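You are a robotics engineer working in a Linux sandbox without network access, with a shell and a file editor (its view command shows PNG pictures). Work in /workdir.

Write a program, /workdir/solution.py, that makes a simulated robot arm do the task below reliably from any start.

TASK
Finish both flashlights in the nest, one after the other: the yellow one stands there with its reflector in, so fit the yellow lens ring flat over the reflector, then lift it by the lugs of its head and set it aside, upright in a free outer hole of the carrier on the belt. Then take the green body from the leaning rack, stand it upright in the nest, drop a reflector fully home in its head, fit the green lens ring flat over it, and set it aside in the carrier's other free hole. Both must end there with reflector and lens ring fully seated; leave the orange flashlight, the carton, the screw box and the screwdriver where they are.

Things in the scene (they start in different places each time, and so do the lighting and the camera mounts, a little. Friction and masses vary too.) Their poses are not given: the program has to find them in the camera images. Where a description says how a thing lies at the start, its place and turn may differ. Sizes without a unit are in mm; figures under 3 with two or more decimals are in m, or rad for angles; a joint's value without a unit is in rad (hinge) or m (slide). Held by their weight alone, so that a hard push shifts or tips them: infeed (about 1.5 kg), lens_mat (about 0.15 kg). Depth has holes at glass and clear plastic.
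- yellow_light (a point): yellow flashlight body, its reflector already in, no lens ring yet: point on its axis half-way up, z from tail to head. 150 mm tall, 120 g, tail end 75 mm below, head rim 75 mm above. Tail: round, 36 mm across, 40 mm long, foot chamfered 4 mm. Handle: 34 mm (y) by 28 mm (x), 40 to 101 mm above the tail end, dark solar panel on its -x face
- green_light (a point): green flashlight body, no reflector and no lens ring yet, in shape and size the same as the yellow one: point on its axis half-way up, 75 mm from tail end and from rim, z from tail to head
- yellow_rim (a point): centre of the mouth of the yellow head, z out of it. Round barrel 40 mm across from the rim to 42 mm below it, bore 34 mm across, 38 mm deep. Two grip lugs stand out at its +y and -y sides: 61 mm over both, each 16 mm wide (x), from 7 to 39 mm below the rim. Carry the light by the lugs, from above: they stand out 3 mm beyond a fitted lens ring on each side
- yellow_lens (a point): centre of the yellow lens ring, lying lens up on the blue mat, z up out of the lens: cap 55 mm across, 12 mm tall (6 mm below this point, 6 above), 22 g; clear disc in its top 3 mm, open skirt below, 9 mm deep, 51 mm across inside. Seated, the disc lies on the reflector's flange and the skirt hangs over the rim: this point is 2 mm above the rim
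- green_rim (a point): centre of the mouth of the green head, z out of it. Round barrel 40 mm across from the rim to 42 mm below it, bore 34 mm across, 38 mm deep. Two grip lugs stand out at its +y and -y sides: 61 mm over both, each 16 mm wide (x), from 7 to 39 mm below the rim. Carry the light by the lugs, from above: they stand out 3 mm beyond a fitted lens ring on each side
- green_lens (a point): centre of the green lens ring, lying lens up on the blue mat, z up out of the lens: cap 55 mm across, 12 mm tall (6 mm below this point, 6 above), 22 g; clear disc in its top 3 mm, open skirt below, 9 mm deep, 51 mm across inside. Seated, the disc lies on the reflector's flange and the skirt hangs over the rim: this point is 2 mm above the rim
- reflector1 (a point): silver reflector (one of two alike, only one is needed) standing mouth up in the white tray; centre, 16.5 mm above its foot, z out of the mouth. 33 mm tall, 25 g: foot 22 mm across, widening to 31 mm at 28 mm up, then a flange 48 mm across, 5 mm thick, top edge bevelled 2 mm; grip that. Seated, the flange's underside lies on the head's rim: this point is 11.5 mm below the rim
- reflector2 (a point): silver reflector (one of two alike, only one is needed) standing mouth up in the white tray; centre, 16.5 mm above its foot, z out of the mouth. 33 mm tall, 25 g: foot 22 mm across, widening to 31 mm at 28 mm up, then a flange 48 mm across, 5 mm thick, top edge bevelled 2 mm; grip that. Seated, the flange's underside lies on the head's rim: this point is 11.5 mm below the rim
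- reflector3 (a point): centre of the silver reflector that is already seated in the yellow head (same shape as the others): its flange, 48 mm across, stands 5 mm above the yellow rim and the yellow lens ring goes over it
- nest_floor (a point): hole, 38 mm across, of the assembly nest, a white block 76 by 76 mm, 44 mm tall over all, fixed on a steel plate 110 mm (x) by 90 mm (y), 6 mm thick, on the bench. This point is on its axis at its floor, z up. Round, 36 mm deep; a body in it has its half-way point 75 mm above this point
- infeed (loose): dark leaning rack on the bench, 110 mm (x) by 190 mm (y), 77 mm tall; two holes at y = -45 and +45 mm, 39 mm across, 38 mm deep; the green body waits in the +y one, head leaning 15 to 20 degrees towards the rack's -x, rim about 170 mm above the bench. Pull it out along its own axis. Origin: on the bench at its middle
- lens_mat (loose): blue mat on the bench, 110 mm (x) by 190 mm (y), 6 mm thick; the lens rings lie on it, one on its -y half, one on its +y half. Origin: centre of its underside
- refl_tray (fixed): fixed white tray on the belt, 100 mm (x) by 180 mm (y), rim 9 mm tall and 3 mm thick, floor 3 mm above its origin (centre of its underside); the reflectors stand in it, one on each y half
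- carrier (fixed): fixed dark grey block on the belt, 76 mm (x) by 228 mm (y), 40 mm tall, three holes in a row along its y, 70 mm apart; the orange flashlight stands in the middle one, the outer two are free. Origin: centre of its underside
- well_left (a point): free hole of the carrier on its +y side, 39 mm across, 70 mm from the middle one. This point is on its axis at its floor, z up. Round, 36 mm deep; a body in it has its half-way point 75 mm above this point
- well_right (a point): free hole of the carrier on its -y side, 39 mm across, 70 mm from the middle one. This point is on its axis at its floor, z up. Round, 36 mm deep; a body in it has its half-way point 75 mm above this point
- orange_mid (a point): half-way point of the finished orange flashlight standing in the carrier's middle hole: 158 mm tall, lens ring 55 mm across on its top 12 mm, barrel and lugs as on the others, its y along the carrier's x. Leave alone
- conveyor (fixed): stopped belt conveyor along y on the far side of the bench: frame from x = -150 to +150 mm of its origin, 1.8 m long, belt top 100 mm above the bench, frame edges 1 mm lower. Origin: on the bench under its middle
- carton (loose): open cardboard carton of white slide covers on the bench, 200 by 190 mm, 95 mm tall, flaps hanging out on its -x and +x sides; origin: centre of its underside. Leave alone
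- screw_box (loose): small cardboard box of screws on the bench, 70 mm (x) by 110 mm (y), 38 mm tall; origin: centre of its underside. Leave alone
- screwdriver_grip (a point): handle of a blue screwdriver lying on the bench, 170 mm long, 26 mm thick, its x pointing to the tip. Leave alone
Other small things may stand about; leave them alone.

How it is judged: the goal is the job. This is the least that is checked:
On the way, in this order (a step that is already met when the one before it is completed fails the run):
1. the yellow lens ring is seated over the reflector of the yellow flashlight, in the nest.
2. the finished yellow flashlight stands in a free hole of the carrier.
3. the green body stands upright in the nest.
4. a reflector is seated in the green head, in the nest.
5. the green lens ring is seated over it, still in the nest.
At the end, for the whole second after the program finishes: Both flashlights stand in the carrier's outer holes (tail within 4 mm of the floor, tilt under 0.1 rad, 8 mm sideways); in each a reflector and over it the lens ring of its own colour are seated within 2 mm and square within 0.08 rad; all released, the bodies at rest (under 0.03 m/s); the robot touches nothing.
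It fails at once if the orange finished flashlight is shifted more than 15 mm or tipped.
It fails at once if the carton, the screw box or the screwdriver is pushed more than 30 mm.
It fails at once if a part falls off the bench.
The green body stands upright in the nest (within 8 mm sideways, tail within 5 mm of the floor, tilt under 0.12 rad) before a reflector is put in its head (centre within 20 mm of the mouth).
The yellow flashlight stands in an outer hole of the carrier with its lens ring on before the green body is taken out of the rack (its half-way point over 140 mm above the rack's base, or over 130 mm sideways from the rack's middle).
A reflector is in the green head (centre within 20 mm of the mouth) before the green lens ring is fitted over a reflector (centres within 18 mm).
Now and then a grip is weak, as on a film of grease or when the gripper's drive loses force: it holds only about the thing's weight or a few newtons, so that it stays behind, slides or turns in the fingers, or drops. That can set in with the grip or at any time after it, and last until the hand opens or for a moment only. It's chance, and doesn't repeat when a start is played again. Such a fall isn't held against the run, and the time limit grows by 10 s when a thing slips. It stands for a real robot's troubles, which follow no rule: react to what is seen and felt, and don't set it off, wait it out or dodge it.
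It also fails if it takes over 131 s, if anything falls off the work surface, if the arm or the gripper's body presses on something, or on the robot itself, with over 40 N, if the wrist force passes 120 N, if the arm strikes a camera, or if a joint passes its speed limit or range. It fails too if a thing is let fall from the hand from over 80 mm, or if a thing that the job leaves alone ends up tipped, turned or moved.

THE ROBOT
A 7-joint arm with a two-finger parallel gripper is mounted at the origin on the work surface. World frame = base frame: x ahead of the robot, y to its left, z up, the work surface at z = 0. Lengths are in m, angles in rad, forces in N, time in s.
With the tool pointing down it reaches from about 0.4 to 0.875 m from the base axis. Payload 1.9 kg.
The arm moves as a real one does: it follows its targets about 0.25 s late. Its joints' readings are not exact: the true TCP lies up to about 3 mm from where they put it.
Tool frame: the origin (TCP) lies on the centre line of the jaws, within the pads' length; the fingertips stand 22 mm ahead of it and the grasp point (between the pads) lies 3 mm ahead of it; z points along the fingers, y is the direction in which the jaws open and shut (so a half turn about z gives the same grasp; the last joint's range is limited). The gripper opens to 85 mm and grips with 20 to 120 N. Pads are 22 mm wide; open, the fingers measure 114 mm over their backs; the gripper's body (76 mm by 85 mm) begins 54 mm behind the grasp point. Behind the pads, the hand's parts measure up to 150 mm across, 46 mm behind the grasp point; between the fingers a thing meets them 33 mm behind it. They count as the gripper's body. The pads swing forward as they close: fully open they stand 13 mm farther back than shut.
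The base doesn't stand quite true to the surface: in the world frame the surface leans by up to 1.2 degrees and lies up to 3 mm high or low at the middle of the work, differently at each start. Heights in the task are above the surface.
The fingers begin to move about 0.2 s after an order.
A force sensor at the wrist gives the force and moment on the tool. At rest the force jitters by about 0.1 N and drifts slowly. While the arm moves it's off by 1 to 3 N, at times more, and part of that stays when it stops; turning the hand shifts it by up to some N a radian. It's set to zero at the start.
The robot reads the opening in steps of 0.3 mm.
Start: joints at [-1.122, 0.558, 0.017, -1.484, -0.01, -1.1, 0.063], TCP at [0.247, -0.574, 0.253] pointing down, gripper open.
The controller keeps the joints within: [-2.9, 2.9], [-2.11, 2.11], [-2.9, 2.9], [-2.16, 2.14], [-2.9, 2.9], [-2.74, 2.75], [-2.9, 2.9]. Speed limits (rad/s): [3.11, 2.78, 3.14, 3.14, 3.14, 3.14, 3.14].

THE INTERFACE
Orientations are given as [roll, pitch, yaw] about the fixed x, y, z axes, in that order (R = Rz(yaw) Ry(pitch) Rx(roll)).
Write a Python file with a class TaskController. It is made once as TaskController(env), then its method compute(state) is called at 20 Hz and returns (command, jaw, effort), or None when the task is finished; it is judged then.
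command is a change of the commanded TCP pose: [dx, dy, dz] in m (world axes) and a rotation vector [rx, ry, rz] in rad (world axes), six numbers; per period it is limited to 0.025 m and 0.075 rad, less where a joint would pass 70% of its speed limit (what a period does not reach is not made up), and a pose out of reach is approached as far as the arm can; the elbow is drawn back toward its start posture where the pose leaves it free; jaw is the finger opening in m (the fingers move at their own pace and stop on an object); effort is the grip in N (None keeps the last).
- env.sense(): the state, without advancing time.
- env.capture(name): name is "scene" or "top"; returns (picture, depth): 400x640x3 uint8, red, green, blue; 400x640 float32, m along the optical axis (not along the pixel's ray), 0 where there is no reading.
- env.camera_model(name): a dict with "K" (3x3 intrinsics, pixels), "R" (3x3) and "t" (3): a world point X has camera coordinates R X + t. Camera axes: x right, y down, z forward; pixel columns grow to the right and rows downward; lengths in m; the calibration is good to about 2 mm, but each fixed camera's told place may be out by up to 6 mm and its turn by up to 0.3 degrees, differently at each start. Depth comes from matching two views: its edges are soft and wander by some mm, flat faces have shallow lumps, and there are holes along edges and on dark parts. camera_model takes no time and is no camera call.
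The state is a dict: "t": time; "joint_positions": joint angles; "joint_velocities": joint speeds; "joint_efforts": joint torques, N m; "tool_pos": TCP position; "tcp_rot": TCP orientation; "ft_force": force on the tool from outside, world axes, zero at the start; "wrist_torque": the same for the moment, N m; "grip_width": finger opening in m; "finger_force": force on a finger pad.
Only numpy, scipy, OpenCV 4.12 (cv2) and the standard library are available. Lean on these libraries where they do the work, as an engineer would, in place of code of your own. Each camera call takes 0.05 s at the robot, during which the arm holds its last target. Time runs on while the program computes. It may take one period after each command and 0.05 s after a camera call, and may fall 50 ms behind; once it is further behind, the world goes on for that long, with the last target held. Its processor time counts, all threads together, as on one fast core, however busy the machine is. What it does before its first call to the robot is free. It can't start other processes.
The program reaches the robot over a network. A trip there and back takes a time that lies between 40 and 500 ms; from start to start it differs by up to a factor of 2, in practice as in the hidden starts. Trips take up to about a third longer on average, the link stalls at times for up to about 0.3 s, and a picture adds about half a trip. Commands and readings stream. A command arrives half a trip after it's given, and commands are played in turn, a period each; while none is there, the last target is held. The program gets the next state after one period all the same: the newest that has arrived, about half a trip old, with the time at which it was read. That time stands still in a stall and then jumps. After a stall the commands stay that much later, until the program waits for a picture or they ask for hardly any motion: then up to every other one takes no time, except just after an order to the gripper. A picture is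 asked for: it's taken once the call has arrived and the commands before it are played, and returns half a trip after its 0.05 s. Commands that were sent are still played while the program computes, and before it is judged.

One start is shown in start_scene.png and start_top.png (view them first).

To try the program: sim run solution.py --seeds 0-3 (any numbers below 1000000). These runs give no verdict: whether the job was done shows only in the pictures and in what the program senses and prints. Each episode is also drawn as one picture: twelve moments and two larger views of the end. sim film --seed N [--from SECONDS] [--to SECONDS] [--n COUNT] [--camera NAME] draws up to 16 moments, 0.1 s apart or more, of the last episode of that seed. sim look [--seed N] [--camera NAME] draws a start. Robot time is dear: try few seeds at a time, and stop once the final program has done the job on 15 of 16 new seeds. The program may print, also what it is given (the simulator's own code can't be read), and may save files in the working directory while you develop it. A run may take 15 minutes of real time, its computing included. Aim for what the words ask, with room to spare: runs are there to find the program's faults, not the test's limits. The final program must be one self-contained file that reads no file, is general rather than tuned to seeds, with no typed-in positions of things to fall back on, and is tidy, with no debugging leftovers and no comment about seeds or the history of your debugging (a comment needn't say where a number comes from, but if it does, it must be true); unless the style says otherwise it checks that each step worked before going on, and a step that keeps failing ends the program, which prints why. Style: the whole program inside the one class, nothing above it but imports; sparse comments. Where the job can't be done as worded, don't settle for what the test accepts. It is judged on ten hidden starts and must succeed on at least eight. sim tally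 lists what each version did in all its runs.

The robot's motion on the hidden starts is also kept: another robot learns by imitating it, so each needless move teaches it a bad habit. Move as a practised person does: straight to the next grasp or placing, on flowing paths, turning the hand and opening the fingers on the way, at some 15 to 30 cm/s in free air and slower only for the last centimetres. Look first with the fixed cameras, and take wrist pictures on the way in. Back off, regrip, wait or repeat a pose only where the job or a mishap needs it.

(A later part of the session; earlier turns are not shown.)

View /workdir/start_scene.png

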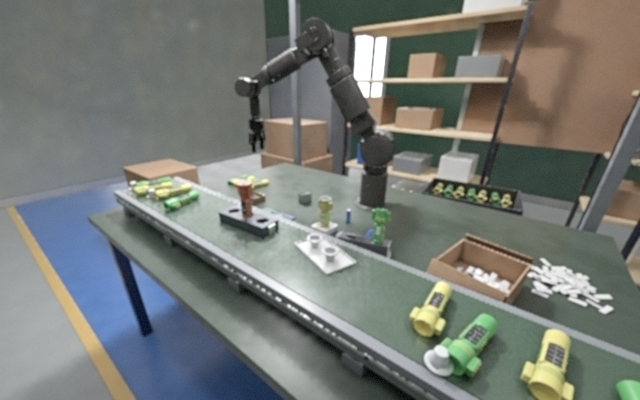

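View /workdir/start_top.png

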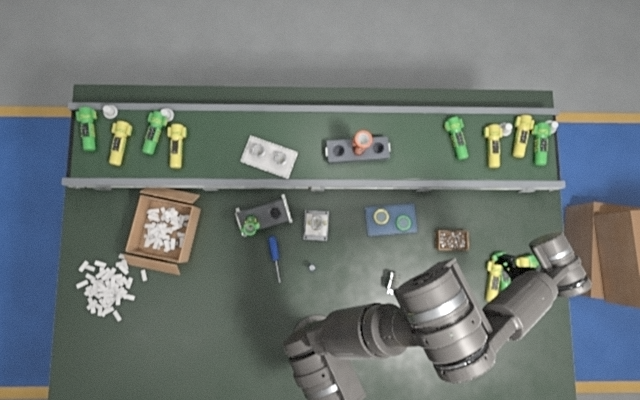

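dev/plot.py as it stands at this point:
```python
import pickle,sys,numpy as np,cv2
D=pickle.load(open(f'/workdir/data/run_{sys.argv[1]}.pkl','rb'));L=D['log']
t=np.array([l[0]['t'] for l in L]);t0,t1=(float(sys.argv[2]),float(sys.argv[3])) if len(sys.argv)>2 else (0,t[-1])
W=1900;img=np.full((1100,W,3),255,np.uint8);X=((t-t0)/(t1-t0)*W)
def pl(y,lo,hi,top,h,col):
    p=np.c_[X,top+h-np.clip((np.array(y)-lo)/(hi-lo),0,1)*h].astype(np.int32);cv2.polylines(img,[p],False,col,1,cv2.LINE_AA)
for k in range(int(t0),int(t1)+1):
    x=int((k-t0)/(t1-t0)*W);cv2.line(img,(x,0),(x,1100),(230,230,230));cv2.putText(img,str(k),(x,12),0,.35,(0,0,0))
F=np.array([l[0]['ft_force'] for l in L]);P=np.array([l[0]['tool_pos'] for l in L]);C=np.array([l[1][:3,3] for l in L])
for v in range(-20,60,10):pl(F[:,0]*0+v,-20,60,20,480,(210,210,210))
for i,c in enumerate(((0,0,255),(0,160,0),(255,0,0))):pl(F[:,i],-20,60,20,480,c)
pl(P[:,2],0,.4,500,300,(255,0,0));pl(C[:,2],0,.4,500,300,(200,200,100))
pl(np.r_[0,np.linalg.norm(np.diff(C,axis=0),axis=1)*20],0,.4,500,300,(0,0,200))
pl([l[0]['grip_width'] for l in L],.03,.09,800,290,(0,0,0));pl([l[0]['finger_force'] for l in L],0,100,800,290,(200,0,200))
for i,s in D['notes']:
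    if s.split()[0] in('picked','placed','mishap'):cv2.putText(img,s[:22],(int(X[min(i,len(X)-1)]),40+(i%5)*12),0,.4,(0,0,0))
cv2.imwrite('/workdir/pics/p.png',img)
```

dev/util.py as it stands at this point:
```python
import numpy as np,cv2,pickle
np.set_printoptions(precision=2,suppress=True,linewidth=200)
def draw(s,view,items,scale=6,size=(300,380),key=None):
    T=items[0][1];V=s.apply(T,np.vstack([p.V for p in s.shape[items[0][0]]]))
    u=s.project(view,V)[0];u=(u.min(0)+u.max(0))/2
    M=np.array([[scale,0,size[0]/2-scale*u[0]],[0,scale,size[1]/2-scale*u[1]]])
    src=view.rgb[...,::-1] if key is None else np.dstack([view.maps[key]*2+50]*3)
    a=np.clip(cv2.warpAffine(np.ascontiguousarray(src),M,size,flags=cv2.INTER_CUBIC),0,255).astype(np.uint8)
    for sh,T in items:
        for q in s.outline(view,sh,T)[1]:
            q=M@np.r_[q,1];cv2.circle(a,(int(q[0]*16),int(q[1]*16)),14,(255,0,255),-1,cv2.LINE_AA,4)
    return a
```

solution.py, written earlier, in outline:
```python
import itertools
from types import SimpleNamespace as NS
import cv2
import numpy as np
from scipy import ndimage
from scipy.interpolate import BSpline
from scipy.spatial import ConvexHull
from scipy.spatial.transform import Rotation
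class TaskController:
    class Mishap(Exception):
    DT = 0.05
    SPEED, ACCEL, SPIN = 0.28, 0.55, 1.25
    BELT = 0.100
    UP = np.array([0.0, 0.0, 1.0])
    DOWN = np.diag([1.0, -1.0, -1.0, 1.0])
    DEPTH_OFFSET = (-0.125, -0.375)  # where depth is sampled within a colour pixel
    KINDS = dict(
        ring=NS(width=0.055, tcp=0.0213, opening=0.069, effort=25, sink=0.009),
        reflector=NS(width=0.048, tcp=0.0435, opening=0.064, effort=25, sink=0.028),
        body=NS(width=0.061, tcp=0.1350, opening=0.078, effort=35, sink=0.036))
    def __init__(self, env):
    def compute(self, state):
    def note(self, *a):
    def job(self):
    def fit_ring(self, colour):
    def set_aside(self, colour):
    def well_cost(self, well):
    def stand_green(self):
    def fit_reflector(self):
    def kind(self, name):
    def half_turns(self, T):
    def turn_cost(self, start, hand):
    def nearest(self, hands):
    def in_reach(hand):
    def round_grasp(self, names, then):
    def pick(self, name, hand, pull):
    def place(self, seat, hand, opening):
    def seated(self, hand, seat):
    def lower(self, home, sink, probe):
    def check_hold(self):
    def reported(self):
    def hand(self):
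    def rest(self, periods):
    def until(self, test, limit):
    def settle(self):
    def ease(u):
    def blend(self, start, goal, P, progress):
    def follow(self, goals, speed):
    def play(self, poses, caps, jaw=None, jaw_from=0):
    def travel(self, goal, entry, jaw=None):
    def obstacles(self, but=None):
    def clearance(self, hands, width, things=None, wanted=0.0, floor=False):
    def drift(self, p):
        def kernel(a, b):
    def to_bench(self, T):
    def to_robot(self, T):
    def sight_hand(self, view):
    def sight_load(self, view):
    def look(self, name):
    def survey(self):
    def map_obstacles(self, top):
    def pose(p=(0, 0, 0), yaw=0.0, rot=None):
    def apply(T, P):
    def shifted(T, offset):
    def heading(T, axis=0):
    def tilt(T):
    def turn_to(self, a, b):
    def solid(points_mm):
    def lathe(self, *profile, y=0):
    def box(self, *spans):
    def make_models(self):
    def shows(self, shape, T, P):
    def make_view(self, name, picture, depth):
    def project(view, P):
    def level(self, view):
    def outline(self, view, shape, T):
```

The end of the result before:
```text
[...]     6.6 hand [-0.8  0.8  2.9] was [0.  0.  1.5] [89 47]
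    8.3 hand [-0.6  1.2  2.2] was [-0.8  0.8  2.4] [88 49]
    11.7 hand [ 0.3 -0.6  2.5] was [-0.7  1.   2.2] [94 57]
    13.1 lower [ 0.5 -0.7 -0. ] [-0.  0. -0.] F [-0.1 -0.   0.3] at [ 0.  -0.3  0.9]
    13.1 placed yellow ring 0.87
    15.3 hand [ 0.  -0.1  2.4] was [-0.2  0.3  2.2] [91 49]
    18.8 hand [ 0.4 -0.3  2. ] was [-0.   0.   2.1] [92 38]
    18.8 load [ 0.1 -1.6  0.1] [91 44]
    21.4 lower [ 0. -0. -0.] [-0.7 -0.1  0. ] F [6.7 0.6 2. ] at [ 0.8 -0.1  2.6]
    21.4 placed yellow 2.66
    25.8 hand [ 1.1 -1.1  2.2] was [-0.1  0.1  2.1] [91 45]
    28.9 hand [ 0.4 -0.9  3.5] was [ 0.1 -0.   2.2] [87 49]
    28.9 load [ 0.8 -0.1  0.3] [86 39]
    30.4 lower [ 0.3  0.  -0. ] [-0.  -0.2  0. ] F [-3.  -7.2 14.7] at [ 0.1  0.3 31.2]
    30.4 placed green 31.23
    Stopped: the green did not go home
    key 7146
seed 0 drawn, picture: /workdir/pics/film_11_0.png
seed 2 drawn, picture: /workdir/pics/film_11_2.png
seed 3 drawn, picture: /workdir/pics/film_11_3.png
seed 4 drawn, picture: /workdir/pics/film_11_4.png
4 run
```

```bash
cd /workdir; cat > dev/dump.py <<'E'
import pickle,sys,numpy as np
np.set_printoptions(precision=1,suppress=True,linewidth=200)
D=pickle.load(open(f'/workdir/data/run_{sys.argv[1]}.pkl','rb'))
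for st,c,j,h in D['log'][::int(sys.argv[4]) if len(sys.argv)>4 else 1]:
    if float(sys.argv[2])<st['t']<float(sys.argv[3]):print('%.2f'%st['t'],c[:3,3]*1e3,st['tool_pos']*1e3,'F',st['ft_force'],'M',st['wrist_torque']*100,'w %.1f %.0f'%(st['grip_width']*1e3,j*1e3),'ff %.1f'%st['finger_force'])
E
python3 dev/dump.py 4299 45.3 60; python3 dev/dump.py 7339 46 60;python3 dev/dump.py 7146 29.5 60; python3 dev/plot.py 7146
```

View /workdir/pics/film_11_2.png

View /workdir/pics/film_11_3.png

```text
45.33 [388.4 436.3  31.5] [393.9 405.2  92.7] F [-0.9  0.7 -0.2] M [ 1.6  1.4 -1. ] w 68.9 69 ff 0.0
45.40 [388.4 436.3  31.5] [392.2 414.5  84.1] F [-0.4  0.5 -0. ] M [ 0.7  1.2 -0.1] w 68.9 69 ff 0.0
45.45 [388.4 436.3  31.5] [391.3 420.4  77.9] F [ 0.   0.8 -0. ] M [ 1.5  1.3 -0.2] w 68.9 69 ff 0.0
45.48 [388.4 436.3  31.5] [390.8 423.7  73.8] F [-0.5  0.9 -0.5] M [ 2.3  1.3 -0.3] w 68.9 69 ff 0.0
45.49 [388.4 436.3  31.5] [390.6 424.4  72.8] F [-0.5  0.5 -0.5] M [ 2.2  1.  -0.2] w 68.9 0 ff 0.0
45.58 [388.4 436.3  31.5] [389.5 430.   61.8] F [-0.4  0.1 -0.3] M [ 1.2 -0.   0. ] w 68.9 0 ff 0.0
45.66 [388.4 436.3  31.5] [389.  432.5  53.6] F [-0.1  0.1 -0.1] M [ 0.3  0.5 -0.1] w 68.9 0 ff 0.0
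45.71 [388.4 436.3  31.5] [388.7 433.5  48.7] F [-0.   0.2  0.1] M [-0.3  0.6 -0.1] w 68.9 0 ff 0.0
45.76 [388.4 436.3  31.5] [388.5 434.3  44.5] F [-0.3  0.3 -0.5] M [-1.   1.4  0.4] w 68.9 0 ff 0.0
45.81 [388.4 436.3  31.5] [388.3 434.9  41.1] F [-0.5  0.5 -0.2] M [-1.2  0.3 -0.3] w 68.9 0 ff 0.0
45.84 [388.4 436.3  31.5] [388.2 435.3  39.3] F [-0.4  0.5 -0.2] M [-0.5  0.1  0.1] w 68.9 0 ff 0.0
45.89 [388.4 436.3  31.5] [388.  435.8  37.2] F [-0.2 -0.1 -0.3] M [-1.1  0.3  0.1] w 68.9 0 ff 0.0
45.96 [388.4 436.3  31.5] [387.9 436.4  35.4] F [ 0.   0.1 -0.2] M [-1.5 -0.4 -0.5] w 68.9 0 ff 0.0
46.60 [388.4 436.3  31.5] [388.3 436.2  32.6] F [0.1 0.2 0. ] M [ 0.5 -1.3 -0.1] w 54.6 0 ff 1.9
46.66 [388.4 436.3  31.5] [388.3 436.   32.4] F [0.  0.4 0. ] M [ 0.5 -1.1 -0.5] w 54.6 0 ff 1.9
46.71 [388.4 436.3  31.5] [388.3 435.9  32.3] F [-0.1  0.3  0.1] M [ 0.8  0.5 -0.7] w 54.6 0 ff 1.9
46.75 [388.4 436.3  31.5] [388.3 435.8  32.3] F [-0.1  0.2  0.2] M [ 0.3 -0.1 -0.4] w 54.6 0 ff 1.9
46.80 [388.4 436.3  31.5] [388.3 435.8  32.3] F [-0.1  0.3 -0.1] M [0.4 0.4 0.1] w 54.6 0 ff 1.9
46.83 [388.4 436.3  31.5] [388.3 435.8  32.3] F [-0.1  0.2 -0.1] M [-0.6  0.5  0. ] w 54.6 0 ff 1.9
46.88 [388.4 436.3  31.5] [388.3 435.8  32.3] F [-0.   0.1 -0.2] M [-0.9  0.7  0.5] w 54.6 0 ff 1.9
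46.92 [388.4 436.3  31.5] [388.3 435.8  32.3] F [ 0.   0.1 -0.3] M [-1.5  0.6  0. ] w 54.6 0 ff 1.9
46.98 [388.4 436.3  31.5] [388.3 435.7  32.3] F [-0.   0.3 -0.3] M [-1.1  0.4 -0.8] w 54.6 0 ff 1.9
47.02 [388.4 436.3  31.5] [388.3 435.7  32.3] F [-0.   0.3 -0.3] M [-0.8  0.1 -0. ] w 54.6 0 ff 1.9
47.08 [388.4 436.3  31.5] [388.2 435.7  32.3] F [ 0.   0.2 -0.3] M [-0.8  1.1 -0.7] w 54.6 0 ff 1.9
47.13 [388.4 436.3  31.5] [388.2 435.6  32.4] F [-0.1  0.3 -0.4] M [-1.1  0.3 -0.3] w 54.6 0 ff 1.9
47.18 [388.4 436.3  31.5] [388.3 435.7  32.4] F [-0.   0.1 -0.7] M [-2.2  0.8 -0.2] w 54.6 0 ff 1.9
47.23 [388.4 436.3  31.5] [388.7 436.2  32.7] F [ 0.1  0.4 -0.3] M [-1.5 -0.1 -0.5] w 54.6 0 ff 1.8
47.28 [388.4 436.3  31.5] [388.9 436.5  32.9] F [ 0.1  0.3 -0.3] M [ 0.1 -0.5  0.5] w 54.6 0 ff 1.8
47.34 [388.4 436.3  31.5] [388.9 436.5  32.9] F [-0.   0.1  0. ] M [-0.9 -0.3 -0.4] w 54.6 0 ff 1.8
47.39 [388.4 436.3  31.5] [388.8 436.3  32.7] F [0.1 0.2 0.2] M [-0.2 -0.4 -0.1] w 54.6 0 ff 1.9
47.42 [388.4 436.3  31.5] [388.7 436.3  32.6] F [0.1 0.2 0.2] M [-0.2 -0.6 -0. ] w 54.6 0 ff 1.9
47.47 [388.4 436.3  31.5] [388.6 436.2  32.4] F [0.1 0.2 0.2] M [ 0.8 -0.7  0.3] w 54.6 0 ff 1.9
47.52 [388.4 436.3  31.5] [388.6 436.1  32.3] F [-0.1  0.1  0.2] M [ 0.3 -1.5 -0.8] w 54.6 0 ff 1.9
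47.60 [388.4 436.3  31.5] [388.5 436.   32.2] F [0.1 0.1 0.2] M [ 0.3 -1.2  0.4] w 54.6 0 ff 1.9
47.63 [388.4 436.3  31.5] [388.5 435.9  32.2] F [0.1 0.1 0. ] M [-0.3 -0.8  0.1] w 54.6 0 ff 1.9
47.67 [388.4 436.3  31.5] [388.4 435.9  32.2] F [-0.   0.1 -0.1] M [-1.3  0.8  0.3] w 54.6 0 ff 1.8
47.72 [388.4 436.3  31.5] [388.4 435.9  32.2] F [ 0.   0.1 -0. ] M [-0.7 -0.9 -0.6] w 54.6 0 ff 1.8
47.78 [388.4 436.3  31.5] [388.4 435.8  32.2] F [-0.1  0.2  0. ] M [-0.6 -0.6 -0.1] w 54.6 0 ff 1.9
47.83 [388.4 436.3  31.5] [388.3 435.8  32.2] F [0.  0.2 0.2] M [0.8 0.  0.1] w 54.6 0 ff 1.9
47.86 [388.4 436.3  31.5] [388.4 435.8  32.3] F [-0.4 -0.2 -0.3] M [-4.7  2.  -0.1] w 54.6 0 ff 1.8
47.91 [388.4 436.3  31.5] [388.7 436.3  32.5] F [ 0.   0.4 -0.2] M [-1.4  0.1 -0.6] w 54.6 0 ff 1.8
47.96 [388.4 436.3  31.5] [388.9 436.5  32.6] F [ 0.2  0.3 -0.3] M [-0.4  0.4  0.5] w 54.6 0 ff 1.8
48.02 [388.4 436.3  31.5] [388.9 436.5  32.6] F [0.2 0.1 0.1] M [-0.4 -0.6 -0.3] w 54.6 0 ff 1.8
48.07 [388.4 436.3  31.5] [388.9 436.5  32.6] F [0.2 0.2 0.2] M [ 0.6 -0.9 -0.2] w 54.6 0 ff 1.8
48.13 [388.4 436.3  31.5] [388.8 436.4  32.5] F [0.2 0.2 0.1] M [ 0.5 -0.7  0.6] w 54.6 0 ff 1.8
48.18 [388.4 436.3  31.5] [388.8 436.4  32.5] F [0.3 0.2 0.3] M [ 0.6 -0.5 -0.5] w 54.6 0 ff 1.8
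48.22 [388.4 436.3  31.5] [388.8 436.3  32.5] F [0.2 0.2 0.2] M [ 0.3 -0.7 -1. ] w 54.6 0 ff 1.8
48.27 [388.4 436.3  31.5] [388.7 436.3  32.5] F [0.2 0.2 0.1] M [-0.1 -0.5 -0.8] w 54.6 0 ff 1.8
48.32 [388.4 436.3  31.5] [388.7 436.2  32.4] F [0.1 0.3 0.1] M [ 0.8 -0.6  0.6] w 54.6 0 ff 1.9
48.37 [388.4 436.3  31.5] [388.7 436.2  32.4] F [0.3 0.3 0.1] M [-0.1 -0.6  0.2] w 54.6 0 ff 1.9
48.42 [388.4 436.3  31.5] [388.6 436.1  32.4] F [0.4 0.3 0.1] M [ 0.4 -0.8 -0.2] w 54.6 0 ff 1.9
48.49 [388.4 436.3  31.5] [388.6 436.   32.3] F [0.2 0.1 0.2] M [ 0.1 -0.8  0.2] w 54.6 0 ff 1.9
48.54 [388.4 436.3  31.8] [388.5 436.   32.3] F [0.2 0.1 0.2] M [-0.3 -1.6  0.7] w 54.6 0 ff 1.9
48.60 [388.4 436.3  32.7] [388.5 435.9  32.3] F [-0.1 -0.2 -0.1] M [-2.7  1.1  0.6] w 54.6 0 ff 1.9
48.65 [388.4 436.3  34.8] [388.7 436.2  32.4] F [ 0.1  0.5 -0.3] M [-0.6 -0.2  0.1] w 54.6 0 ff 1.8
48.69 [388.4 436.3  37.9] [388.9 436.4  32.6] F [ 0.2  0.5 -0.3] M [-1.4  0.9  0.5] w 54.6 0 ff 1.8
48.74 [388.4 436.3  41.5] [388.9 436.5  32.6] F [-0.1  0.3 -0.4] M [-1.3 -0.1 -0.4] w 54.6 0 ff 1.8
48.78 [388.5 436.1  45.9] [388.8 436.4  32.6] F [-0.1  0.3 -0. ] M [ 0.7 -0.5 -0. ] w 54.6 0 ff 1.8
48.83 [388.7 434.3  51.7] [388.8 436.3  32.6] F [0.1 0.2 0. ] M [ 0.5 -1.1  0.1] w 54.6 0 ff 1.8
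48.88 [389.3 431.   57.9] [388.7 436.3  32.5] F [0.  0.3 0.1] M [ 0.2 -1.2 -0.3] w 54.6 0 ff 1.9
48.95 [390.1 426.   64.7] [388.7 436.2  32.5] F [0.1 0.3 0.1] M [ 0.1 -0.5 -1. ] w 54.6 0 ff 1.9
48.99 [391.2 419.5  72.1] [388.6 436.1  32.5] F [ 0.1  0.4 -0.1] M [-0.2 -0.2  0.3] w 54.6 0 ff 1.8
49.04 [392.5 411.6  80. ] [388.4 435.9  32.6] F [ 0.1  0.5 -0.1] M [-0.1 -0.6 -1. ] w 54.6 0 ff 1.8
49.09 [394.1 402.3  88.3] [388.2 435.6  32.6] F [-0.1  0.4  0.1] M [-0.1 -1.1 -0.9] w 54.6 0 ff 1.8
49.12 [395.8 391.9  96.9] [387.9 435.2  32.6] F [ 0.1  0.6 -0.1] M [ 1.  -1.3 -0.3] w 54.6 0 ff 1.8
49.17 [397.7 381.  105.4] [387.3 434.5  32.7] F [ 0.1  0.3 -0.6] M [-0.9  0.6 -0.8] w 54.6 0 ff 1.8
49.24 [399.5 369.8 113.7] [386.8 433.7  34.4] F [-0.3 -0.  -1.1] M [-1.3  2.  -0.6] w 54.6 0 ff 1.8
49.29 [401.4 358.5 121.8] [387.1 433.9  37.7] F [ 0.3  0.4 -1. ] M [-0.5  0.  -0.3] w 54.6 0 ff 1.7
49.35 [403.4 346.9 129.8] [387.5 433.9  43.4] F [ 0.   0.3 -0.8] M [-1.  -0.1 -1. ] w 51.9 0 ff 0.0
49.40 [403.4 346.9 129.8] [388.1 434.2  49.7] F [ 0.2  0.3 -0.5] M [-1.9  1.1 -0.2] w 44.4 0 ff 0.0
46.02 [498.8 293.   25.2] [500.8 274.3  68.5] F [0.  0.5 0.6] M [3.3 2.2 0.3] w 68.9 69 ff 0.0
46.07 [498.8 293.   25.2] [500.6 279.7  63.4] F [-0.6  0.9  0.6] M [3.6 1.  0.4] w 68.9 0 ff 0.0
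46.16 [498.8 293.   25.2] [499.8 286.1  53.4] F [-0.   0.6 -0.4] M [ 1.6  0.8 -0.3] w 68.9 0 ff 0.0
46.21 [498.8 293.   25.2] [499.1 288.5  48. ] F [-0.2  0.3  0.2] M [ 1.1  2.4 -0.3] w 68.9 0 ff 0.0
46.27 [498.8 293.   25.2] [498.4 291.   42.4] F [-0.6  0.2  0.1] M [1.4 1.2 0.4] w 68.9 0 ff 0.0
46.32 [498.8 293.   25.2] [497.8 293.1  38.2] F [-0.4  0.4 -0.3] M [ 0.2  2.1 -0.4] w 68.9 0 ff 0.0
46.38 [498.8 293.   25.2] [497.6 295.2  34. ] F [-0.4  0.8 -0.1] M [ 1.9  2.3 -0.7] w 68.9 0 ff 0.0
46.43 [498.8 293.   25.2] [498.1 295.6  31.9] F [-0.5 -0.  -0.1] M [0.2 1.8 0.3] w 68.9 0 ff 0.0
46.48 [498.8 293.   25.2] [498.9 295.8  30.5] F [-0.1  0.2 -0.1] M [0.1 2.1 0.7] w 68.9 0 ff 0.0
46.52 [498.8 293.   25.4] [499.5 295.7  29.7] F [-0.3 -0.  -0.2] M [-1.   2.1  0. ] w 68.9 0 ff 0.0
47.23 [498.8 293.   26.4] [498.9 292.7  24.7] F [-0.2  0.1  0.3] M [ 0.9 -0.1  0.3] w 54.6 0 ff 1.9
47.28 [498.8 293.   28.4] [498.7 292.5  24.6] F [-0.2  0.1  0.2] M [1.4 0.6 0.7] w 54.6 0 ff 1.9
47.34 [498.8 293.   31.5] [498.6 292.4  24.5] F [-0.3 -0.1  0. ] M [-1.2  4.7 -0.5] w 54.6 0 ff 1.9
47.39 [498.8 293.   35.1] [498.6 292.4  24.4] F [-0.1  0.1  0.2] M [ 1.3  0.8 -0.6] w 54.6 0 ff 1.9
47.44 [498.8 292.8  39.5] [498.5 292.3  24.3] F [-0.1  0.1  0.1] M [ 0.3  0.6 -0.3] w 54.6 0 ff 1.9
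47.46 [498.4 290.8  45.1] [498.5 292.3  24.3] F [-0.1  0.1  0.1] M [0.8 0.6 1.1] w 54.6 0 ff 1.9
47.50 [497.5 287.1  51.1] [498.5 292.3  24.5] F [-0.1  0.1 -0.3] M [-0.8  1.1 -0. ] w 54.6 0 ff 1.9
47.55 [496.3 281.6  57.5] [498.5 292.4  24.8] F [-0.1  0.1 -0.3] M [-0.5  2.2  0.3] w 54.6 0 ff 1.9
47.60 [494.8 274.6  64.3] [498.7 292.5  25.1] F [-0.3 -0.  -0.2] M [-0.1  1.8  0.6] w 54.6 0 ff 1.9
47.65 [492.9 266.1  71.6] [498.8 292.6  25.5] F [-0.3 -0.2 -0.2] M [-0.7  0.9  0.2] w 54.6 0 ff 1.9
47.70 [490.8 256.3  79.1] [498.9 292.7  26. ] F [-0.1  0.1 -0.1] M [-0.1  1.8  0.4] w 54.6 0 ff 1.9
47.74 [488.4 245.4  86.9] [499.1 292.8  26.6] F [-0.2 -0.  -0.2] M [-1.3  2.3 -0.4] w 54.6 0 ff 1.8
47.74 [485.9 234.   94.5] [499.1 292.8  26.6] F [-0.2 -0.  -0.2] M [-1.3  2.3 -0.4] w 54.6 0 ff 1.8
47.79 [483.4 222.3 102. ] [499.6 293.   27.7] F [-0.4 -0.1 -0.5] M [ 0.3  1.9 -0.4] w 54.6 0 ff 1.8
47.84 [480.8 210.6 109.2] [500.  293.2  29.5] F [-0.   0.  -0.3] M [ 1.5 -0.5  0.3] w 54.6 0 ff 1.8
47.99 [480.8 210.6 109.2] [498.9 291.4  39. ] F [-0.1  0.3 -1. ] M [2.8 2.  0.9] w 47.6 0 ff 0.0
29.57 [474.9  26.5 175.8] [476.6  26.8 193.9] F [ 0.3 -0.4 -1.3] M [-10.1 -25.7   1.2] w 60.8 0 ff 38.0
29.61 [474.9  26.5 174.9] [477.   26.8 192.8] F [ 0.4 -0.1 -1. ] M [ -9.5 -24.9   0.7] w 60.8 0 ff 38.0
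29.66 [474.9  26.5 174. ] [477.6  26.8 191.3] F [ 0.6 -0.3 -1.4] M [ -9.6 -25.9   0.5] w 60.8 0 ff 38.0
29.71 [474.9  26.5 173.4] [478.3  26.8 189.5] F [ 0.8 -0.3 -1. ] M [ -9.7 -27.3   0.2] w 60.8 0 ff 38.0
29.75 [474.9  26.5 173.4] [478.9  27.1 188. ] F [ 0.5 -0.5 -1.3] M [ -9.1 -26.1   0.5] w 60.8 0 ff 38.0
29.80 [474.9  26.5 173.4] [479.5  27.3 186.4] F [ 1.7 -0.4 -1. ] M [ -8.5 -32.7  -1.2] w 60.8 0 ff 38.0
29.84 [474.9  26.5 173.4] [479.2  27.3 184.8] F [ 0.8 -0.6 -0.9] M [ -9.6 -29.2   1. ] w 60.8 0 ff 38.0
29.89 [474.9  26.5 173.4] [478.2  27.2 183. ] F [ 0.6 -0.5 -1. ] M [ -8.5 -26.4   1.5] w 60.8 0 ff 38.0
29.94 [474.9  26.5 173.4] [477.3  27.1 181.5] F [ 0.6 -0.4 -1.2] M [-10.3 -26.6   0.7] w 60.8 0 ff 38.0
29.96 [474.9  26.5 173.4] [477.1  27.1 181. ] F [ 0.6 -0.3 -1.2] M [ -9.  -26.4   1.2] w 60.8 0 ff 38.0
30.00 [474.9  26.5 173.4] [476.7  27.1 180. ] F [ 0.6 -0.4 -1. ] M [-10.3 -26.6   0.7] w 60.8 0 ff 38.0
30.05 [474.9  26.5 173.4] [476.3  27.  178.8] F [ 0.5 -0.3 -1.1] M [-10.1 -28.    0.1] w 60.8 0 ff 38.0
30.13 [474.8  26.5 172.6] [475.6  26.9 177.3] F [-1.1 -2.1  2.9] M [-56.3  26.3  12.3] w 60.8 0 ff 38.1
30.18 [474.8  26.5 171.1] [475.2  26.8 176.6] F [-1.4 -4.   5.9] M [-96.8  60.2  22.4] w 60.8 0 ff 38.2
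30.26 [474.8  26.5 171.1] [474.8  26.8 176. ] F [-2.  -5.8  9.7] M [-141.    98.8   33.9] w 60.8 0 ff 38.4
30.32 [474.8  26.5 171.1] [474.6  26.7 175.8] F [-2.5 -6.8 11.5] M [-162.5  117.5   39.3] w 60.8 0 ff 38.5
30.38 [474.8  26.5 171.1] [474.6  26.7 175.7] F [-2.6 -7.  13.1] M [-168.8  127.7   41.2] w 60.8 0 ff 38.6
30.43 [474.8  26.5 171.1] [474.6  26.7 175.6] F [-2.7 -7.5 13.5] M [-177.   134.3   43.7] w 60.8 0 ff 38.6
```

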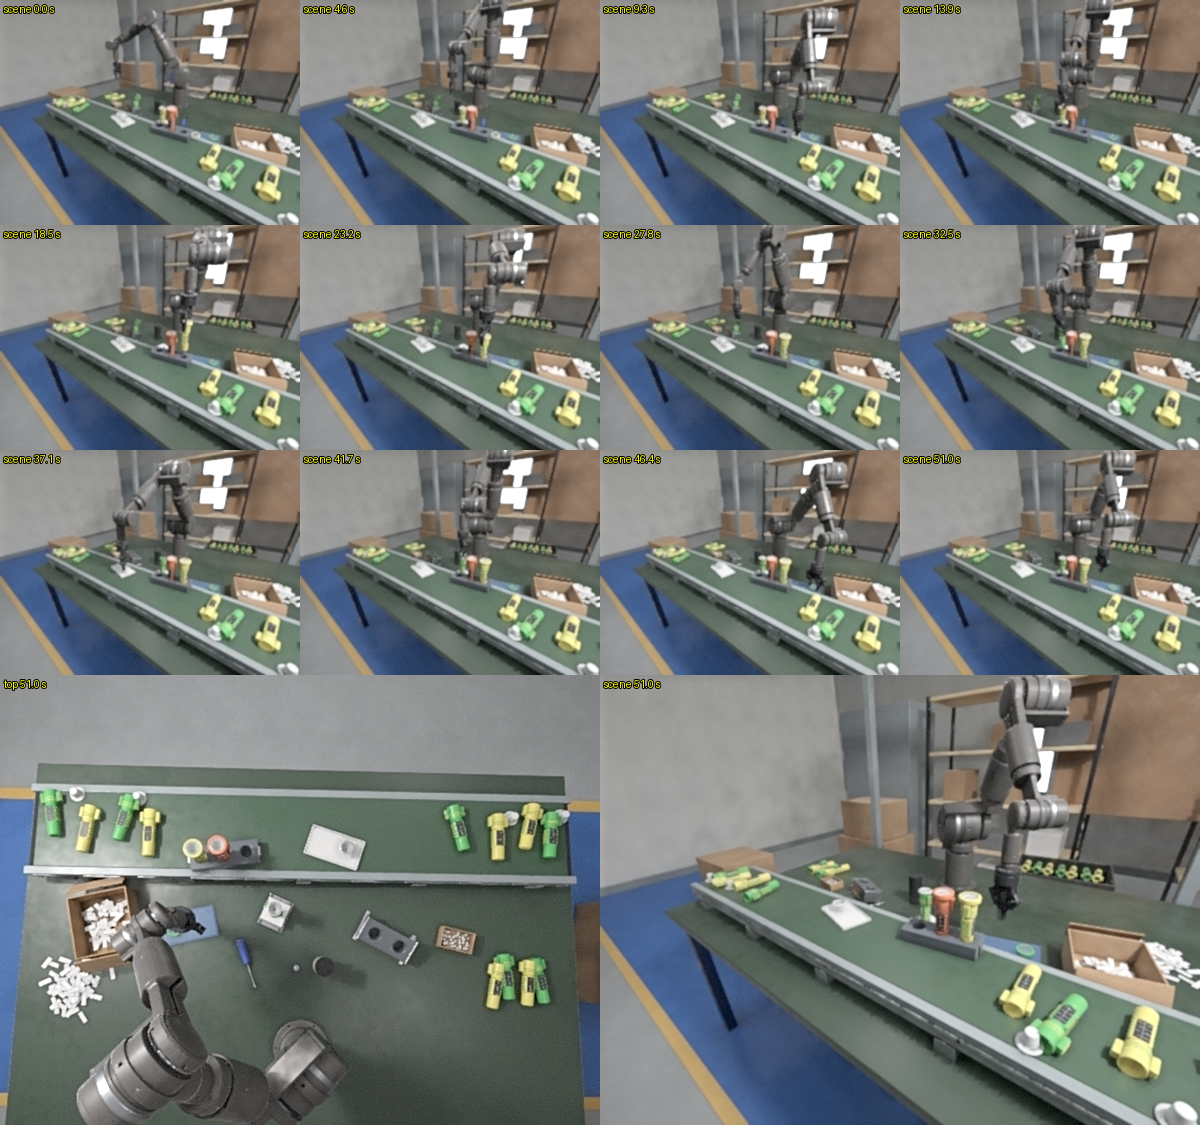

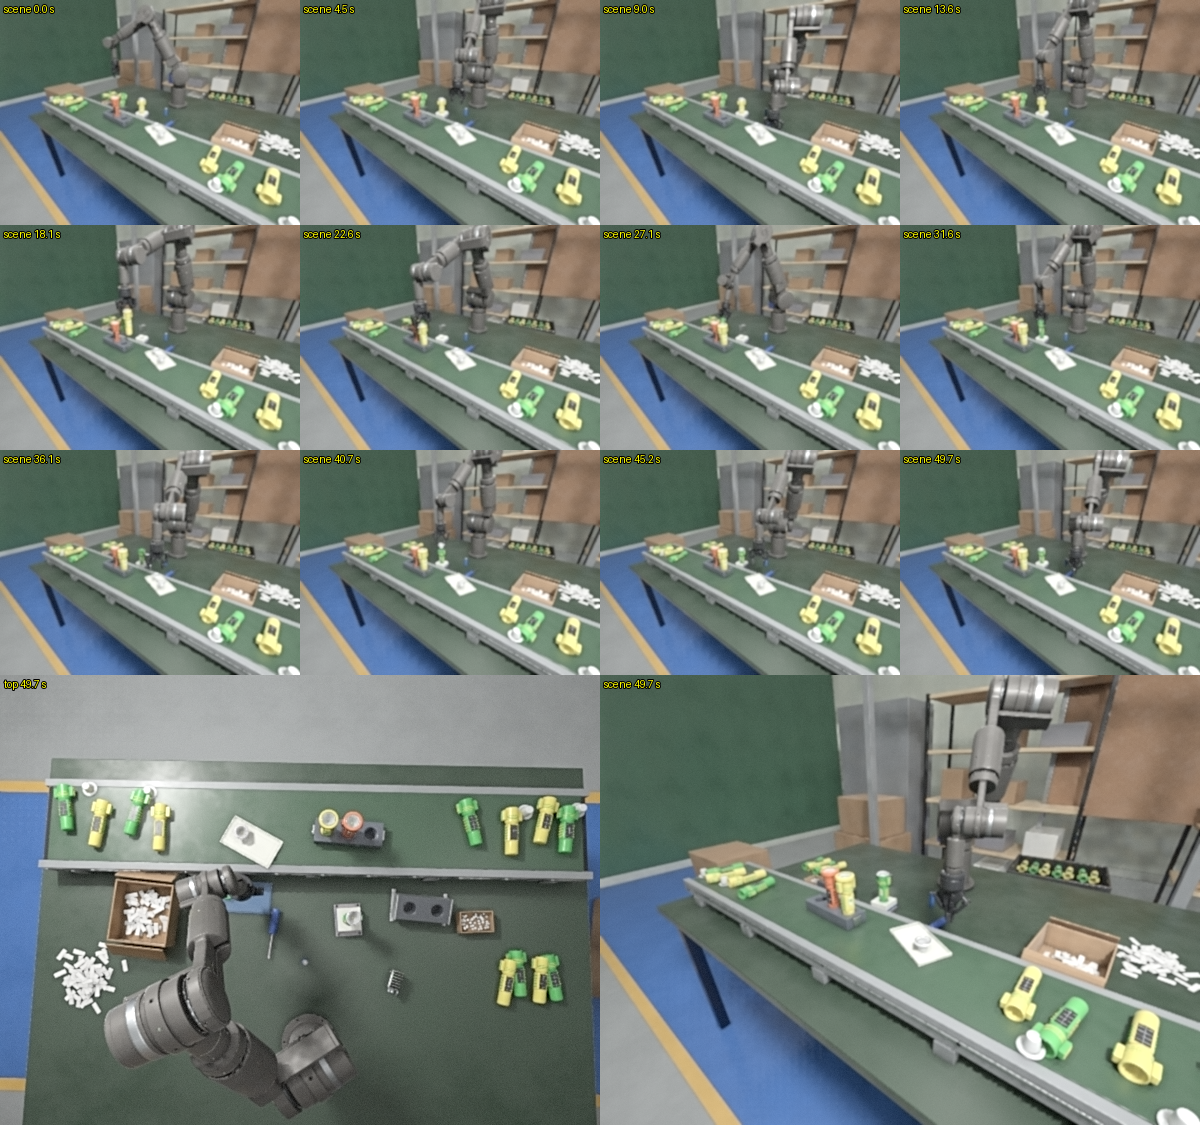

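```bash
cd /workdir; cat > dev/trk.py <<'E'
import pickle,sys,numpy as np
np.set_printoptions(precision=1,suppress=True,linewidth=250)
for key in sys.argv[1:]:
  D=pickle.load(open(f'/workdir/data/run_{key}.pkl','rb'));L=D['log']
  for i,s in D['notes']:
    if s.startswith('placed'):
        j=max(sh['i'] for sh in D['shots'] if sh['i']<i);c=L[min(i,len(L)-1)][1][:3,3]
        print(key,s[7:18],'q4 %.2f'%L[j][0]['joint_positions'][3],' '.join('%.0f:(%.1f,%.1f)'%(tuple((l[0]['tool_pos']-c)[[2,0,1]]*1e3)) for l in L[j+1:i:4]))
E
python3 dev/trk.py 5820 4299 7339 7146
cat > dev/shots.py <<'E'
import sys;sys.path.insert(0,'/workdir')
from solution import *;from util import *
def load(key):
    D=pickle.load(open(f'/workdir/data/run_{key}.pkl','rb'));s=TaskController(None);s.cams=D['cams'];s.to_bench_frame=D['M'];s.sightings=[NS(**x) for x in D['sightings']];s.nest=D['nest'];return s,D
if __name__=='__main__':
  rows=[]
  for key in sys.argv[1:]:
    s,D=load(key);row=[]
    for sh in D['shots'][2:]:
        if sh['name']!='scene':continue
        v=s.make_view('scene',*sh['shot']);s.state=sh['st'];H=s.to_bench(s.reported())
        if np.linalg.norm(H[:2,3]-s.nest[:2,3])>.03: continue
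        u=s.project(v,H[:3,3]-[0,0,.03])[0];M=np.array([[6,0,130-6*u[0]],[0,6,130-6*u[1]]])
        a=cv2.warpAffine(np.uint8(v.rgb[...,::-1]),M,(260,280),flags=cv2.INTER_CUBIC)
        z=cv2.applyColorMap(np.clip(128+(v.depth-s.project(v,H[:3,3])[1])*2000,0,255).astype(np.uint8),cv2.COLORMAP_TURBO);z[v.depth==0]=255
        row.append(np.vstack([a,cv2.warpAffine(z,M,(260,280),flags=0)]))
    rows.append(np.hstack((row+[row[0]*0]*7)[:7]))
  cv2.imwrite('/workdir/pics/a.png',np.vstack(rows))
E
python3 dev/shots.py 5820 4299 7339
```

View /workdir/pics/a.png

```text
5820 yellow ring q4 -1.87 21:(-0.7,-0.8) 21:(-0.8,-0.8) 21:(-0.8,-0.8) 21:(-0.8,-0.8) 18:(0.4,-0.5) 11:(0.2,-0.5) 7:(0.1,-0.4) 3:(0.1,-0.3)
5820 yellow 0.99 q4 -1.24 52:(0.5,-1.6) 52:(0.5,-1.6) 52:(0.5,-1.5) 50:(0.5,-1.4) 45:(0.3,-1.0) 42:(0.3,-0.9) 36:(0.2,-0.8) 32:(0.2,-0.7) 31:(0.8,-0.7) 31:(1.0,-0.7) 29:(1.1,-0.7) 25:(0.9,-0.6) 19:(0.9,-0.5) 11:(1.0,-0.4) 5:(0.9,-0.4) 3:(1.0,-0.3) 2:(1.0,-0.3)
5820 green 0.86 q4 -1.78 52:(1.4,-1.2) 52:(1.3,-1.2) 52:(1.3,-1.2) 51:(1.4,-1.2) 43:(0.5,-0.8) 38:(0.3,-0.2) 35:(0.3,-0.1) 31:(0.3,0.1) 31:(0.3,0.1) 31:(0.4,0.2) 27:(0.4,-0.8) 19:(0.0,-0.9) 9:(0.1,-0.7) 3:(-0.1,-0.5)
5820 reflector 2 q4 -1.91 40:(0.2,-0.8) 40:(0.2,-0.8) 40:(0.2,-0.8) 39:(0.3,-0.8) 35:(0.2,-0.8) 29:(-0.0,-0.7) 25:(0.1,-0.7) 23:(0.1,-0.7) 11:(-0.1,-0.6) 4:(-0.4,-0.6) 2:(0.1,0.4)
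5820 green ring  q4 -1.92 21:(0.7,-0.1) 21:(0.3,-0.0) 21:(0.2,0.0) 21:(0.3,-0.3) 16:(0.3,-0.6) 10:(-0.0,-0.8) 7:(0.0,-1.0) 3:(-0.0,-1.0)
5820 green 0.86 q4 -1.34 52:(0.1,-1.4) 52:(0.1,-1.3) 52:(0.1,-1.3) 51:(0.2,-1.3) 48:(0.3,-1.2) 40:(0.2,-0.8) 34:(0.2,-0.7) 32:(0.5,-0.6) 31:(0.9,-0.5) 29:(1.1,-0.2) 27:(1.1,-0.1) 25:(1.0,-0.2) 12:(1.0,-0.0) 8:(1.0,0.0) 3:(1.0,0.1)
4299 yellow ring q4 -2.01 21:(-0.7,-2.2) 21:(-0.8,-1.9) 20:(-0.7,-1.7) 17:(1.5,-0.6) 11:(1.3,-0.2) 8:(0.5,-0.3) 3:(0.2,-0.3)
4299 yellow 0.91 q4 -1.21 52:(0.1,-0.5) 51:(-0.7,-1.0) 51:(-0.9,-1.1) 48:(-0.5,-1.0) 45:(-0.3,-1.0) 37:(-0.1,-0.9) 33:(-0.1,-0.9) 31:(-0.1,-0.8) 30:(-0.1,-0.8) 28:(0.0,-0.7) 21:(0.0,-0.6) 10:(-0.0,-0.5) 4:(-0.1,-0.4)
4299 green 0.84 q4 -1.81 52:(0.8,-0.8) 52:(0.8,-0.7) 52:(0.9,-0.6) 47:(0.3,-0.5) 40:(-0.3,-0.3) 35:(-0.2,-0.5) 32:(-0.3,-0.7) 31:(-0.3,-0.9) 29:(-0.1,-1.0) 22:(0.1,-1.4) 11:(0.0,-1.3) 5:(-0.0,-1.2) 2:(-0.0,-1.2)
4299 reflector 1 q4 -1.97 40:(-0.3,-0.9) 40:(-0.3,-0.9) 39:(-0.1,-0.8) 34:(-0.0,-0.8) 29:(-0.1,-0.8) 26:(-0.1,-0.7) 22:(0.1,-0.6) 14:(0.0,-0.5) 5:(-0.1,-0.4) 2:(-0.1,-0.4)
7339 yellow ring q4 -2.07 20:(-0.3,-2.6) 20:(-0.3,-2.3) 20:(-0.4,-2.3) 19:(0.1,-2.3) 12:(0.5,-0.8) 9:(0.1,-0.5) 3:(0.1,-0.3)
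7339 yellow 0.96 q4 -1.29 52:(-1.0,-1.3) 52:(-1.0,-1.0) 52:(-1.0,-1.0) 50:(0.9,-0.9) 47:(2.8,-0.8) 38:(0.4,-0.5) 33:(-0.3,-0.4) 31:(-0.5,-0.4) 31:(-0.6,-0.4) 30:(-0.3,-0.4) 22:(-0.3,-0.4) 13:(-0.2,-0.3) 5:(-0.1,-0.3)
7339 green 0.9 q4 -2.02 52:(-0.6,-0.3) 52:(-0.6,-0.3) 52:(-0.6,-0.2) 51:(-0.5,-0.0) 41:(-0.5,1.7) 36:(0.4,0.5) 32:(-0.5,-0.2) 31:(-0.6,-0.4) 30:(-0.5,-0.4) 25:(-0.3,-0.3) 15:(-0.3,-0.3) 7:(-0.2,-0.2) 3:(-0.2,-0.2)
7339 reflector 2 q4 -2.04 40:(-0.7,-0.3) 40:(-0.7,-0.3) 40:(-0.7,-0.3) 36:(-0.6,-0.5) 30:(-1.0,-1.0) 27:(-0.9,-1.2) 22:(-0.8,-1.4) 14:(-0.9,-1.8) 6:(-0.3,-0.7) 2:(-0.2,-0.5)
7146 yellow ring q4 -1.86 21:(0.9,-0.9) 21:(0.8,-0.9) 20:(0.9,-0.9) 19:(0.9,-0.6) 13:(0.7,-0.2) 9:(0.3,-0.3) 4:(0.2,-0.3)
7146 yellow 2.66 q4 -1.08 50:(1.3,-0.1) 52:(1.0,-0.2) 51:(0.9,-0.2) 47:(0.8,-0.0) 41:(0.7,-0.4) 37:(0.6,-0.2) 34:(0.6,-0.2) 32:(0.7,-0.2) 31:(1.1,-0.2) 29:(1.2,-0.1) 23:(1.0,-0.1) 11:(0.9,-0.1) 4:(0.8,-0.1)
7146 green 31.23 q4 -1.72 25:(0.7,-0.4) 25:(0.7,-0.3) 24:(0.8,0.1) 20:(2.8,0.3) 14:(4.4,0.8) 9:(1.8,0.6) 5:(-0.1,0.3)
```

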